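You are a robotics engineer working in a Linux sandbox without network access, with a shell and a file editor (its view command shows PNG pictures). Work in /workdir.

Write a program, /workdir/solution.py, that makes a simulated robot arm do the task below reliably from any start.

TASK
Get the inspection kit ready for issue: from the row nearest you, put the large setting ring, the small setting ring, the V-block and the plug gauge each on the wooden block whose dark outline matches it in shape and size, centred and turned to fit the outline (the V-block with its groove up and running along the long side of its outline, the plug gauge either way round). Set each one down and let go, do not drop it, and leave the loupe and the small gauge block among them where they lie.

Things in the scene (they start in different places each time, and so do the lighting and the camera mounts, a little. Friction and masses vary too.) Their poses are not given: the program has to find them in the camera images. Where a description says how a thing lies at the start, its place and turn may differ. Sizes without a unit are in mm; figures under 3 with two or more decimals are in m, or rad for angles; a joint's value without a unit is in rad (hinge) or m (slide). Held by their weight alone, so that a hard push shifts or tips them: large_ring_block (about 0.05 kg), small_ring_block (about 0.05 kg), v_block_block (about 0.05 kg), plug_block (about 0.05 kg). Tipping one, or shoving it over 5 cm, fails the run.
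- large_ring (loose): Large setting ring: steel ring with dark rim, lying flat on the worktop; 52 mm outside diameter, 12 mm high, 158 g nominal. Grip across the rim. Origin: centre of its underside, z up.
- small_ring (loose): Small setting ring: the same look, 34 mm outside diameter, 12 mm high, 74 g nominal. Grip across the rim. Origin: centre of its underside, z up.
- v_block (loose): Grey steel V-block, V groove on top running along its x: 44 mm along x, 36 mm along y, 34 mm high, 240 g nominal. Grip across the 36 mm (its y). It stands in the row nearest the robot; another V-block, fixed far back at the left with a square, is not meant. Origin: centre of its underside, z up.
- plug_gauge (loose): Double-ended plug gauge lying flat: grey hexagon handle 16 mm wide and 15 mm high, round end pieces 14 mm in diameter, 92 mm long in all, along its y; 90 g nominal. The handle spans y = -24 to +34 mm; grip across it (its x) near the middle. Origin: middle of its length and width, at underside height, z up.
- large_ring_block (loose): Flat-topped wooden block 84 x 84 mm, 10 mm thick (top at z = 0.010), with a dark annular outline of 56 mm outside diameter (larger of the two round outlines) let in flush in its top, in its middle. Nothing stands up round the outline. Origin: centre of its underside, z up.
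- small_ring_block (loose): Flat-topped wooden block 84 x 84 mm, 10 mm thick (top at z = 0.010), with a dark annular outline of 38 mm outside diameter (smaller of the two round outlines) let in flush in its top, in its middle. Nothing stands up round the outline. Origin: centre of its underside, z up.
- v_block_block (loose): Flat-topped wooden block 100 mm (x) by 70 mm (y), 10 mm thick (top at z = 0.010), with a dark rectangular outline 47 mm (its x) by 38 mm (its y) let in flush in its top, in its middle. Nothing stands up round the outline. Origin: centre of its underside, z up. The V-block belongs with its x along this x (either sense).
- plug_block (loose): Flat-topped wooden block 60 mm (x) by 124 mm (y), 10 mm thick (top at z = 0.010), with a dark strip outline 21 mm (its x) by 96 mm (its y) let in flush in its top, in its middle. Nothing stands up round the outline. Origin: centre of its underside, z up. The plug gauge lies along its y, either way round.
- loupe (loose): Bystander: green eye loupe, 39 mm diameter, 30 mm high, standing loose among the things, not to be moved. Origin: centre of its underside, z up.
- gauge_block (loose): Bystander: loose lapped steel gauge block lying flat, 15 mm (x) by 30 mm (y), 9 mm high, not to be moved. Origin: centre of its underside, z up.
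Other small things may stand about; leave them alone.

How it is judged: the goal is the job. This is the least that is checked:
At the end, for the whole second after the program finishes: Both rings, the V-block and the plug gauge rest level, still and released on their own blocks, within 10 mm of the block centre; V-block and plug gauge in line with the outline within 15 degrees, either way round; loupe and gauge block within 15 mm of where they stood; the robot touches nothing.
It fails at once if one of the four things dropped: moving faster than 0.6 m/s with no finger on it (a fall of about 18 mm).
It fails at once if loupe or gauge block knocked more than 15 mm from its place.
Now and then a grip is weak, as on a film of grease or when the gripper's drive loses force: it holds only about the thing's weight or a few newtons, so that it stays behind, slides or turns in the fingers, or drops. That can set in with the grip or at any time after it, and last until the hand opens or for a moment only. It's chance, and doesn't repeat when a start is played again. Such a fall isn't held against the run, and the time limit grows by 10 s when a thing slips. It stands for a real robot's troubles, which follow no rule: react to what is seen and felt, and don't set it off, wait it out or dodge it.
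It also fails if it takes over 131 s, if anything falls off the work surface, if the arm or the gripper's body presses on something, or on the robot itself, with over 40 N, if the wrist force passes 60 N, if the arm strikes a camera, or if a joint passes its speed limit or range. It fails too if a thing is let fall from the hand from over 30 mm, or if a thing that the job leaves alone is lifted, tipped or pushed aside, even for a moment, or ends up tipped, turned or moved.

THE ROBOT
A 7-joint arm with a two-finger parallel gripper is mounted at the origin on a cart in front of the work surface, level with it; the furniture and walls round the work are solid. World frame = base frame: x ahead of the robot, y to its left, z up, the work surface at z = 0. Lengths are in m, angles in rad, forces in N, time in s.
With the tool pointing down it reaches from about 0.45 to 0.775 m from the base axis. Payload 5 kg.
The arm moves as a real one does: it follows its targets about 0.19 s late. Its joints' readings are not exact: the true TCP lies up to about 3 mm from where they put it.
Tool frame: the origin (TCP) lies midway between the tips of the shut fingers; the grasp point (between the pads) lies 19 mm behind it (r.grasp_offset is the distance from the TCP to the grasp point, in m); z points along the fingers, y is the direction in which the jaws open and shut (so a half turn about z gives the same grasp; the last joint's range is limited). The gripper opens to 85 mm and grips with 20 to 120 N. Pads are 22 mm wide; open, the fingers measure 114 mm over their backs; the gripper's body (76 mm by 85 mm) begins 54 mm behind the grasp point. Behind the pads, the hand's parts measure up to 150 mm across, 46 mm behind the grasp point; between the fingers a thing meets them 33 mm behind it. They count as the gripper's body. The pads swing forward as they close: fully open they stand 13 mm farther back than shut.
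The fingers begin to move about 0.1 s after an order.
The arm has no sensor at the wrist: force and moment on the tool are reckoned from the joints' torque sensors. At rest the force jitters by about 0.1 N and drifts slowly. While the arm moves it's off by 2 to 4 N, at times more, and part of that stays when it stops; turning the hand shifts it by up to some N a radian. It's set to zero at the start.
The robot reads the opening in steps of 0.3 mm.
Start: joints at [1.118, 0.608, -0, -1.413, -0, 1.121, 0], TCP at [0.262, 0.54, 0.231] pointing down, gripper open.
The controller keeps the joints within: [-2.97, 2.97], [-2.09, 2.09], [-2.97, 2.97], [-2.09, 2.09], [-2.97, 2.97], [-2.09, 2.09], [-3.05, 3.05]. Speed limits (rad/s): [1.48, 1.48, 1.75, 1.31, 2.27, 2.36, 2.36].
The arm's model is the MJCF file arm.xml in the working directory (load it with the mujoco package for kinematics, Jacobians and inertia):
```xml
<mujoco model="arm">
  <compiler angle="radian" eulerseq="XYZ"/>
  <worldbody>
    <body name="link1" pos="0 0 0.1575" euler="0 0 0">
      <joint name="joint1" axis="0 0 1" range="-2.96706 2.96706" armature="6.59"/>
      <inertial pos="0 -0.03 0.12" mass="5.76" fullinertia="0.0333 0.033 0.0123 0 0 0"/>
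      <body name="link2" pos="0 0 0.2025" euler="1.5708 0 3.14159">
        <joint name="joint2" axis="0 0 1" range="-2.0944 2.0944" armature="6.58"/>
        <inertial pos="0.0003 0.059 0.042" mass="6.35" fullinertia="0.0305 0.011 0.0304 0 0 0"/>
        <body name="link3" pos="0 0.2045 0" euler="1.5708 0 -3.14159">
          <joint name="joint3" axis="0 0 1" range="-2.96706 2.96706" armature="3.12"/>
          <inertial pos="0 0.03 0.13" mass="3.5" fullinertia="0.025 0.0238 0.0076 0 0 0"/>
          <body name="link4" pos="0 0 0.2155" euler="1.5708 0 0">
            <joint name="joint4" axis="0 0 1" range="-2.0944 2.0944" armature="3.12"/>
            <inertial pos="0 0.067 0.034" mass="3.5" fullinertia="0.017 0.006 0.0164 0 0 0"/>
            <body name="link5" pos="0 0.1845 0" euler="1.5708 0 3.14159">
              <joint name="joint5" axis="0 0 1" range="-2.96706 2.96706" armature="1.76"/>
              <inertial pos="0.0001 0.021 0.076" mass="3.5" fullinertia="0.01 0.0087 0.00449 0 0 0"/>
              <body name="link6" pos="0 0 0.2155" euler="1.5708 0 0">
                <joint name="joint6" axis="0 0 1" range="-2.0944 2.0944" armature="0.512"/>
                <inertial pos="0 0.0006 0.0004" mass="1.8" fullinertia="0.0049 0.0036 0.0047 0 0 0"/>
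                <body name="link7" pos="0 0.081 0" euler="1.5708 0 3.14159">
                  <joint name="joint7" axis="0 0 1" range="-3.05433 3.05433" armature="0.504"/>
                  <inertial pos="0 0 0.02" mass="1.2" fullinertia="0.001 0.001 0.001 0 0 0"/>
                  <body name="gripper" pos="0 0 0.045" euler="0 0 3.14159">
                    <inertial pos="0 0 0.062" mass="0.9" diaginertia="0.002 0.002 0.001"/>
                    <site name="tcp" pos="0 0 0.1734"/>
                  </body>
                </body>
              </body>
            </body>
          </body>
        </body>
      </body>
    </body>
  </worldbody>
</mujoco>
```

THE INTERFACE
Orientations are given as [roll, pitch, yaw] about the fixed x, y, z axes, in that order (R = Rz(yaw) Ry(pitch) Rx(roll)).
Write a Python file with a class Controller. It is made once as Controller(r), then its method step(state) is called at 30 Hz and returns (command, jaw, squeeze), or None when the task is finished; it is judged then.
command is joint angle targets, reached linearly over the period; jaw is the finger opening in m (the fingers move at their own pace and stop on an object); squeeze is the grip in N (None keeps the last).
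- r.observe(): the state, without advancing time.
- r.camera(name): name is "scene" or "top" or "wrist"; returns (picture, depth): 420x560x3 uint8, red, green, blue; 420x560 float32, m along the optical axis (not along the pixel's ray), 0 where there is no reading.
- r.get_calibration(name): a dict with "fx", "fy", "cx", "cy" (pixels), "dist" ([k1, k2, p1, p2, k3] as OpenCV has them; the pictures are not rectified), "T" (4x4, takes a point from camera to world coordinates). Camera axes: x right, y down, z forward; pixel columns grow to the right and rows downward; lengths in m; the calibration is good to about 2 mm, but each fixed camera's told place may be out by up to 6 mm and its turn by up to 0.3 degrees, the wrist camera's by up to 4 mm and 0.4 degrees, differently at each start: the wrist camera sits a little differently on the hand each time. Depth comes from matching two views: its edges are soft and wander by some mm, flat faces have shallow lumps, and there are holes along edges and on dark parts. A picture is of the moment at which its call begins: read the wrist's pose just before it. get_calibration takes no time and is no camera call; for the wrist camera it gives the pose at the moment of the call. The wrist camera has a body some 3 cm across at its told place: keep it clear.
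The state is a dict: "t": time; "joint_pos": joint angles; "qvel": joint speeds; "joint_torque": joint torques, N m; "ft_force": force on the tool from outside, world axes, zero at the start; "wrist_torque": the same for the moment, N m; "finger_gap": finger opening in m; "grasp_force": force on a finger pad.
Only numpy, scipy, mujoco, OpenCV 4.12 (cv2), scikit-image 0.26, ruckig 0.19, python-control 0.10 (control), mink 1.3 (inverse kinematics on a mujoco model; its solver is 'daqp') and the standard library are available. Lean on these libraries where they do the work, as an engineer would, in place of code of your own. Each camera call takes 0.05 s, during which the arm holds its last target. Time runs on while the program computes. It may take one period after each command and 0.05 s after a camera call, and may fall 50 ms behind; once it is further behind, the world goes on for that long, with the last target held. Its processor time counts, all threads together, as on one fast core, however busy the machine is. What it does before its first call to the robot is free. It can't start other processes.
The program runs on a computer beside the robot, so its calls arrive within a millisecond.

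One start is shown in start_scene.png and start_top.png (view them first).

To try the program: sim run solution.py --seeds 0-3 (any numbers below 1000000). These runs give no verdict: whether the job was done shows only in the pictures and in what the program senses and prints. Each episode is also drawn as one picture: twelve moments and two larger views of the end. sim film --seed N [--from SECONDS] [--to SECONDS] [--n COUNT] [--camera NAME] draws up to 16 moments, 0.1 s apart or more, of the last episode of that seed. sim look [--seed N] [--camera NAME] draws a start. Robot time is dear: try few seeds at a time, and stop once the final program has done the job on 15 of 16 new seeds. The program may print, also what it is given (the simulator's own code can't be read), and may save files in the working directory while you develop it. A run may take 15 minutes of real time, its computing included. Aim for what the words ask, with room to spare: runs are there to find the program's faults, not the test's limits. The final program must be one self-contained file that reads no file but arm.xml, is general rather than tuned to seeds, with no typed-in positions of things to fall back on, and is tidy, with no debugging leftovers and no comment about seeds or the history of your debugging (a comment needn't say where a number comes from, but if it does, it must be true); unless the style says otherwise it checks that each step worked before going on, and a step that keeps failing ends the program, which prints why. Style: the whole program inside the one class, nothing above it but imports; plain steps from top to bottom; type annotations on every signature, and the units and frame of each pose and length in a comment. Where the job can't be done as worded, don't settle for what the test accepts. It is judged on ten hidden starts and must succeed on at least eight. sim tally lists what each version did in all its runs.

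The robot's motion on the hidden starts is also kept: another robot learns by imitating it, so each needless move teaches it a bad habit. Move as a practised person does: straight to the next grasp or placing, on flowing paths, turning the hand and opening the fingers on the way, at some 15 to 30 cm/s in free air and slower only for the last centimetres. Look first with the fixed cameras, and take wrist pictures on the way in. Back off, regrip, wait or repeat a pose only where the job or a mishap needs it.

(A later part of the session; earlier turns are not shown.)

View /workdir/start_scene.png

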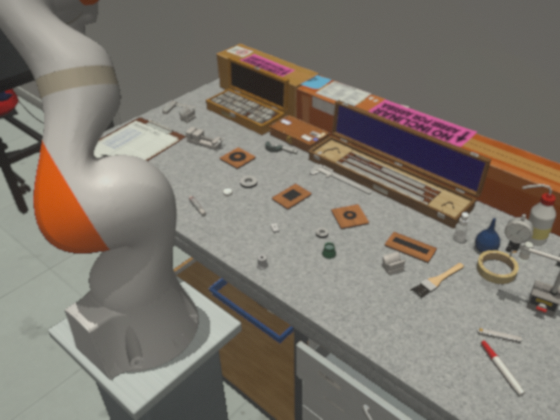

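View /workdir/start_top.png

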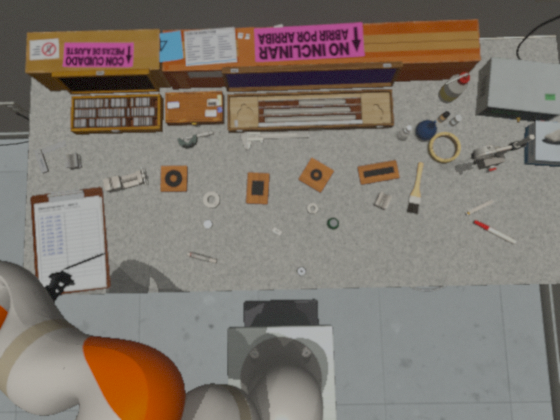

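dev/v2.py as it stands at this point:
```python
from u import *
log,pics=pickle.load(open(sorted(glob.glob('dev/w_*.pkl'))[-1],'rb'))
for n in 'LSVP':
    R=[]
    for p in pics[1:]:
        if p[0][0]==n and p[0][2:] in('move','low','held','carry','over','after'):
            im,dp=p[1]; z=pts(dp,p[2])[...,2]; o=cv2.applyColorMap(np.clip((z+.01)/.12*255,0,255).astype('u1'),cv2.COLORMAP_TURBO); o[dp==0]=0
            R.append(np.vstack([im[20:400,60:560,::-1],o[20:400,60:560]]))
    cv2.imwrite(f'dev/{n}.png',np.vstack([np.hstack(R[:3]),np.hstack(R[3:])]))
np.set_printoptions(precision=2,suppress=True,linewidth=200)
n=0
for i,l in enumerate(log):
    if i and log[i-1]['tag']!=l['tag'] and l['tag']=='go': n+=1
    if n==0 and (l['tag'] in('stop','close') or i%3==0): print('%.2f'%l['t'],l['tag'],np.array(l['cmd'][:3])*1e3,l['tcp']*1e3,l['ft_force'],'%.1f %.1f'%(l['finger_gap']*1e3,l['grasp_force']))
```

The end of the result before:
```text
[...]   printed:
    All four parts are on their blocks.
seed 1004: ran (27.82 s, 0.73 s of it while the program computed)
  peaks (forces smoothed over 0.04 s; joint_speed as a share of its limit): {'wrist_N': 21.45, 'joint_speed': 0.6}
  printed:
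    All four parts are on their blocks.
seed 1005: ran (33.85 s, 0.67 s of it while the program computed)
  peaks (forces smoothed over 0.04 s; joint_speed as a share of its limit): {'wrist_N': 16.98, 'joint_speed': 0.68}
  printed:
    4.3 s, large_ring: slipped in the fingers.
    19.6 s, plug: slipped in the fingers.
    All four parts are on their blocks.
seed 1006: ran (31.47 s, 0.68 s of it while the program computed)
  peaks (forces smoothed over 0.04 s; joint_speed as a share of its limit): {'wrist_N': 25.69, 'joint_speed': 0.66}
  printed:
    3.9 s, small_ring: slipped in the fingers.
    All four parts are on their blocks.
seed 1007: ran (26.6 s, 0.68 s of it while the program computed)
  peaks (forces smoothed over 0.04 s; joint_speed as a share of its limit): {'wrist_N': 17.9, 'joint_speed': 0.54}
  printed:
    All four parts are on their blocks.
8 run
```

```bash
cd /workdir; sim run solution.py --seeds 1008-1015 | grep -v drawn; python - <<'E'
import cv2,glob,numpy as np,os
T=[]
for s in range(1000,1016):
    f=sorted(glob.glob(f'pics/film_*_{s}.png'),key=os.path.getmtime)[-1]; im=cv2.imread(f)
    a=im[675:,600:][130:340,80:520]; a=cv2.resize(a,None,fx=1.4,fy=1.4,interpolation=cv2.INTER_CUBIC)
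    b=cv2.resize(im[675:,:600][60:380,150:470],(a.shape[0],)*2); t=np.hstack([a,b]); cv2.putText(t,str(s),(5,20),0,.7,(0,255,255),2); T.append(t)
for k,n in enumerate('ab'): cv2.imwrite(f'dev/{n}.png',np.vstack([np.hstack(T[8*k+i:8*k+i+2]) for i in range(0,8,2)]))
E
```

View /workdir/dev/a.png

View /workdir/dev/b.png

```text
seed 1008: ran (27.22 s, 0.67 s of it while the program computed)
  peaks (forces smoothed over 0.04 s; joint_speed as a share of its limit): {'wrist_N': 18.88, 'joint_speed': 0.64}
  printed:
    All four parts are on their blocks.
seed 1009: ran (27.07 s, 0.68 s of it while the program computed)
  peaks (forces smoothed over 0.04 s; joint_speed as a share of its limit): {'wrist_N': 14.3, 'joint_speed': 0.68}
  printed:
    All four parts are on their blocks.
seed 1010: ran (30.22 s, 0.62 s of it while the program computed)
  peaks (forces smoothed over 0.04 s; joint_speed as a share of its limit): {'wrist_N': 24.56, 'joint_speed': 0.67}
  printed:
    4.6 s, v_block: slipped in the fingers.
    All four parts are on their blocks.
seed 1011: ran (25.81 s, 0.62 s of it while the program computed)
  peaks (forces smoothed over 0.04 s; joint_speed as a share of its limit): {'wrist_N': 22.54, 'joint_speed': 0.58}
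  printed:
    All four parts are on their blocks.
seed 1012: ran (28.97 s, 0.7 s of it while the program computed)
  peaks (forces smoothed over 0.04 s; joint_speed as a share of its limit): {'wrist_N': 17.75, 'joint_speed': 0.64}
  printed:
    20.4 s, large_ring: slipped in the fingers.
    All four parts are on their blocks.
seed 1013: ran (26.26 s, 0.68 s of it while the program computed)
  peaks (forces smoothed over 0.04 s; joint_speed as a share of its limit): {'wrist_N': 20.6, 'joint_speed': 0.66}
  printed:
    All four parts are on their blocks.
seed 1014: ran (31.47 s, 0.67 s of it while the program computed)
  peaks (forces smoothed over 0.04 s; joint_speed as a share of its limit): {'wrist_N': 26.37, 'joint_speed': 0.68}
  printed:
    15.9 s, large_ring: slipped in the fingers.
    All four parts are on their blocks.
seed 1015: ran (31.73 s, 0.67 s of it while the program computed)
  peaks (forces smoothed over 0.04 s; joint_speed as a share of its limit): {'wrist_N': 14.08, 'joint_speed': 0.74}
  printed:
    19.6 s, plug: not seated on its outline.
    All four parts are on their blocks.
8 run
```

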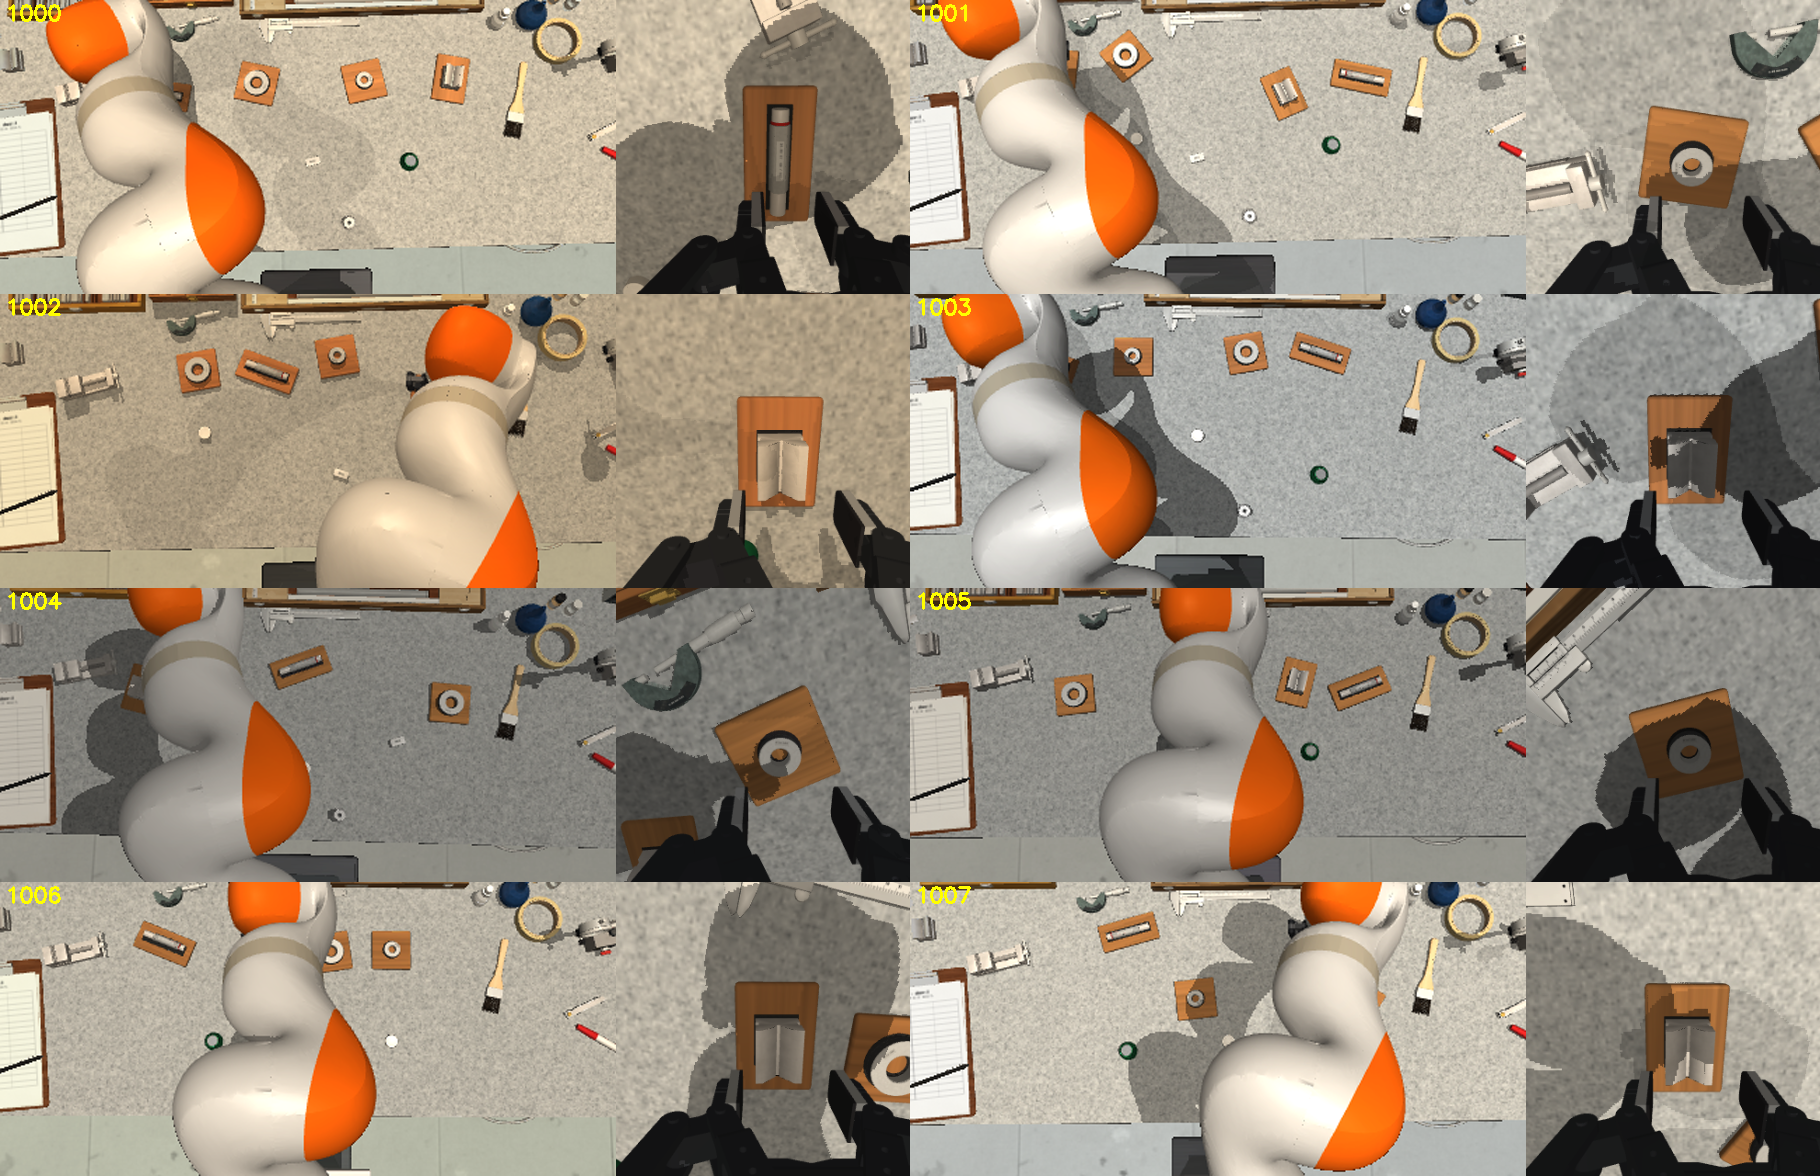

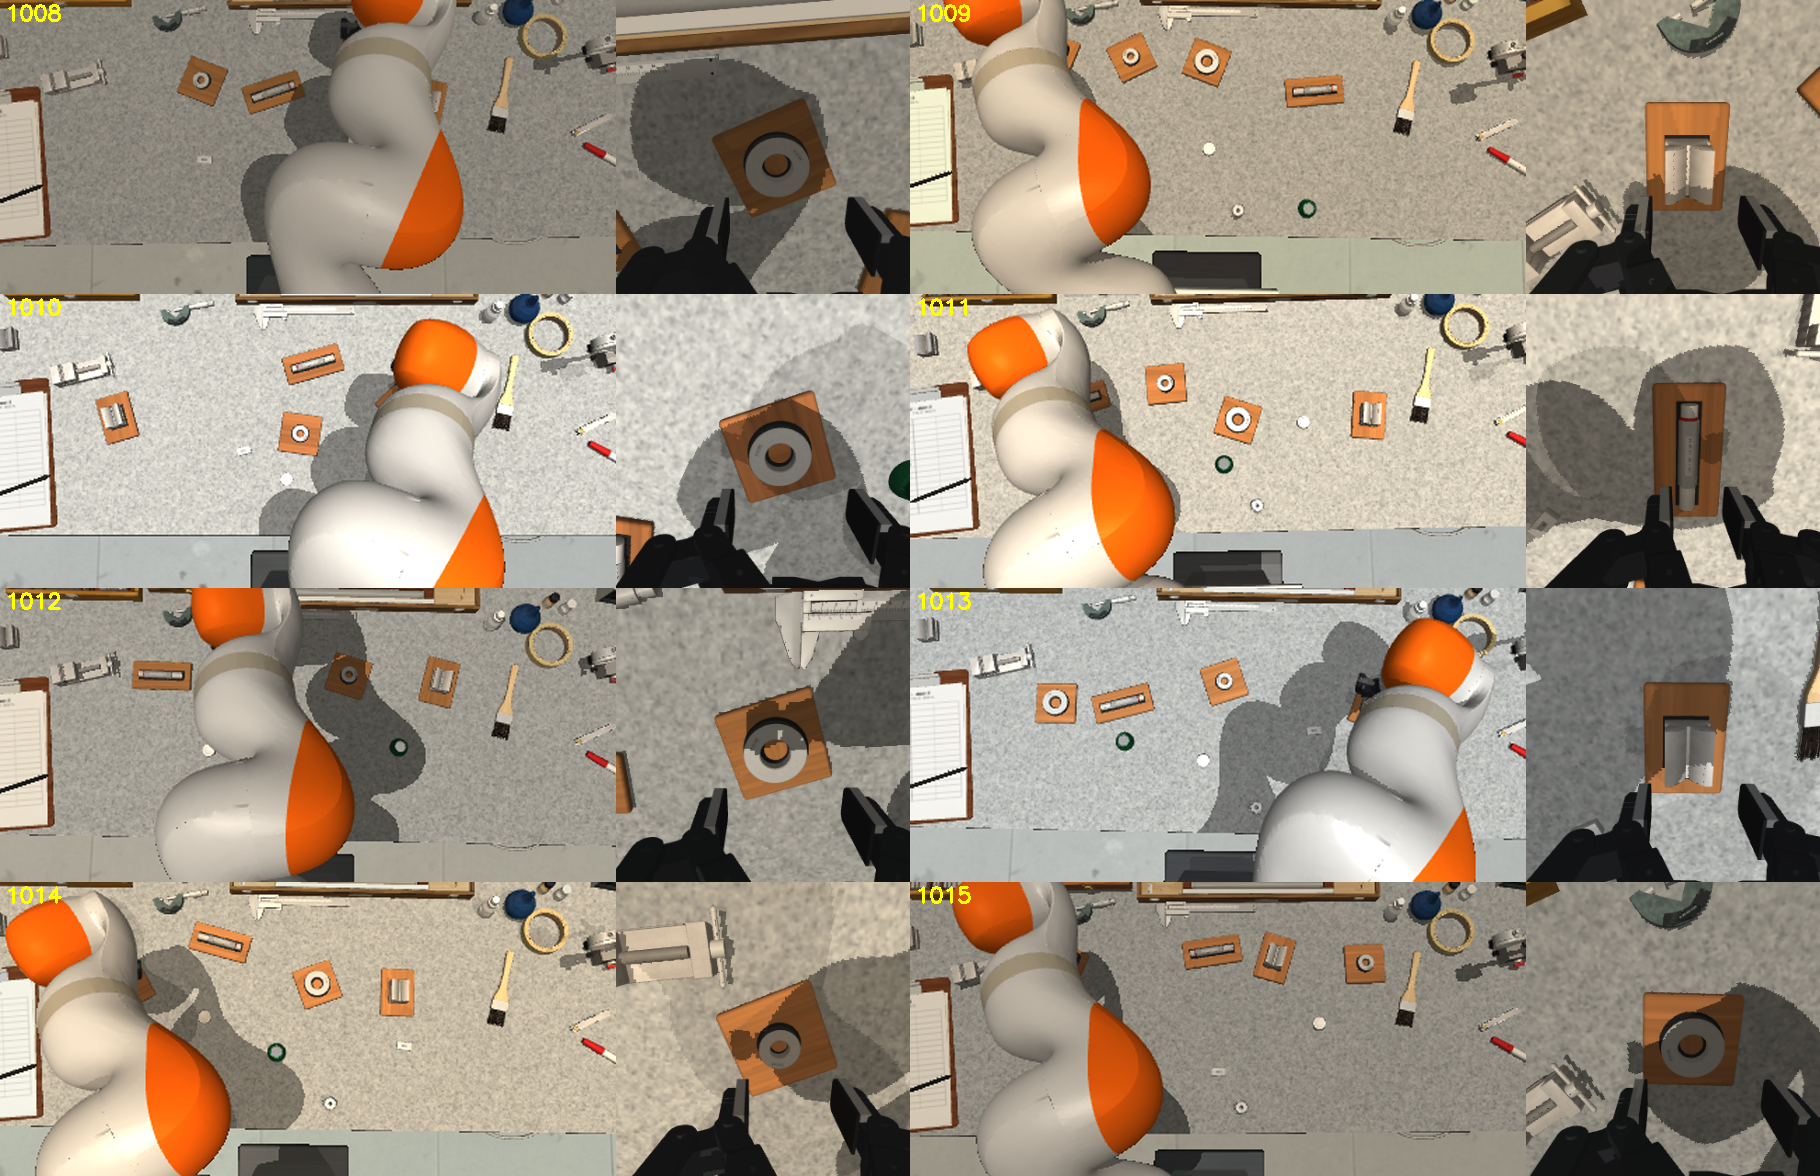

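```bash
cd /workdir; sim film --seed 1015 --from 17.4 --to 21.4 --n 12 --camera wrist; cp $(ls -t pics/part* | head -1) dev/a.png; for s in $(seq 1000 1015); do sim film --seed $s --n 4 --camera top >/dev/null; done; python - <<'E'
import cv2,glob,numpy as np,os
T=[]
for s in range(1000,1016):
    im=cv2.imread(sorted(glob.glob(f'pics/part_*_{s}.png'),key=os.path.getmtime)[-1]); h,w=im.shape[0]//2,im.shape[1]//2
    a,b=[cv2.cvtColor(x,cv2.COLOR_BGR2GRAY) for x in(im[:h,:w],im[h:,w:])]
    t=np.dstack([b,b,a])[int(h*.33):int(h*.7),int(w*.2):int(w*.8)]; t=cv2.resize(t,(600,277),interpolation=cv2.INTER_CUBIC); cv2.putText(t,str(s),(5,20),0,.7,(0,255,255),2); T.append(t)
print(im.shape); T+=[T[0]*0]*2
cv2.imwrite('dev/b.png',np.vstack([np.hstack(T[i:i+3]) for i in range(0,18,3)]))
E
sim tally | tail -25
```

View /workdir/dev/a.png

View /workdir/dev/b.png

```text
picture: /workdir/pics/part_8_1015.png
(900, 1200, 3)
version 1, dev/probe.py: 1 runs, on seeds 0; peak wrist force 0 N, highest fall 0 mm, largest shift of a thing to be left alone 0 mm
version 2, dev/probe.py: 12 runs, on seeds 1-12; peak wrist force 0 N, highest fall 0 mm, largest shift of a thing to be left alone 0 mm
version 3, dev/proto.py: 1 runs, on seeds 2; peak wrist force 39 N, highest fall 0 mm, largest shift of a thing to be left alone 0 mm
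version 4, dev/proto.py: 1 runs, on seeds 2; peak wrist force 26 N, highest fall 0 mm, largest shift of a thing to be left alone 0 mm
version 5, dev/dbg.py: 3 runs, on seeds 1-3; peak wrist force 21 N, highest fall 0 mm, largest shift of a thing to be left alone 0 mm
version 6, dev/dbg.py: 4 runs, on seeds 4-7; peak wrist force 22 N, highest fall 0 mm, largest shift of a thing to be left alone 0 mm
version 7, dev/dbg2.py: 3 runs, on seeds 8-10; peak wrist force 21 N, highest fall 30 mm, largest shift of a thing to be left alone 1 mm
version 8, dev/dbg2.py: 4 runs, on seeds 8-11; peak wrist force 68 N, highest fall 42 mm, largest shift of a thing to be left alone 0 mm
version 9, dev/dbg2.py: 4 runs, on seeds 8-11; peak wrist force 52 N, highest fall 33 mm, largest shift of a thing to be left alone 0 mm
version 10, dev/dbg.py: 6 runs, on seeds 20-25; peak wrist force 18 N, highest fall 0 mm, largest shift of a thing to be left alone 0 mm
version 11, dev/dbg2.py: 4 runs, on seeds 30-33; peak wrist force 19 N, highest fall 32 mm, largest shift of a thing to be left alone 0 mm
version 12, solution.py as it stands: 16 runs, on seeds 1000-1015; peak wrist force 26 N, highest fall 19 mm, largest shift of a thing to be left alone 0 mm
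```

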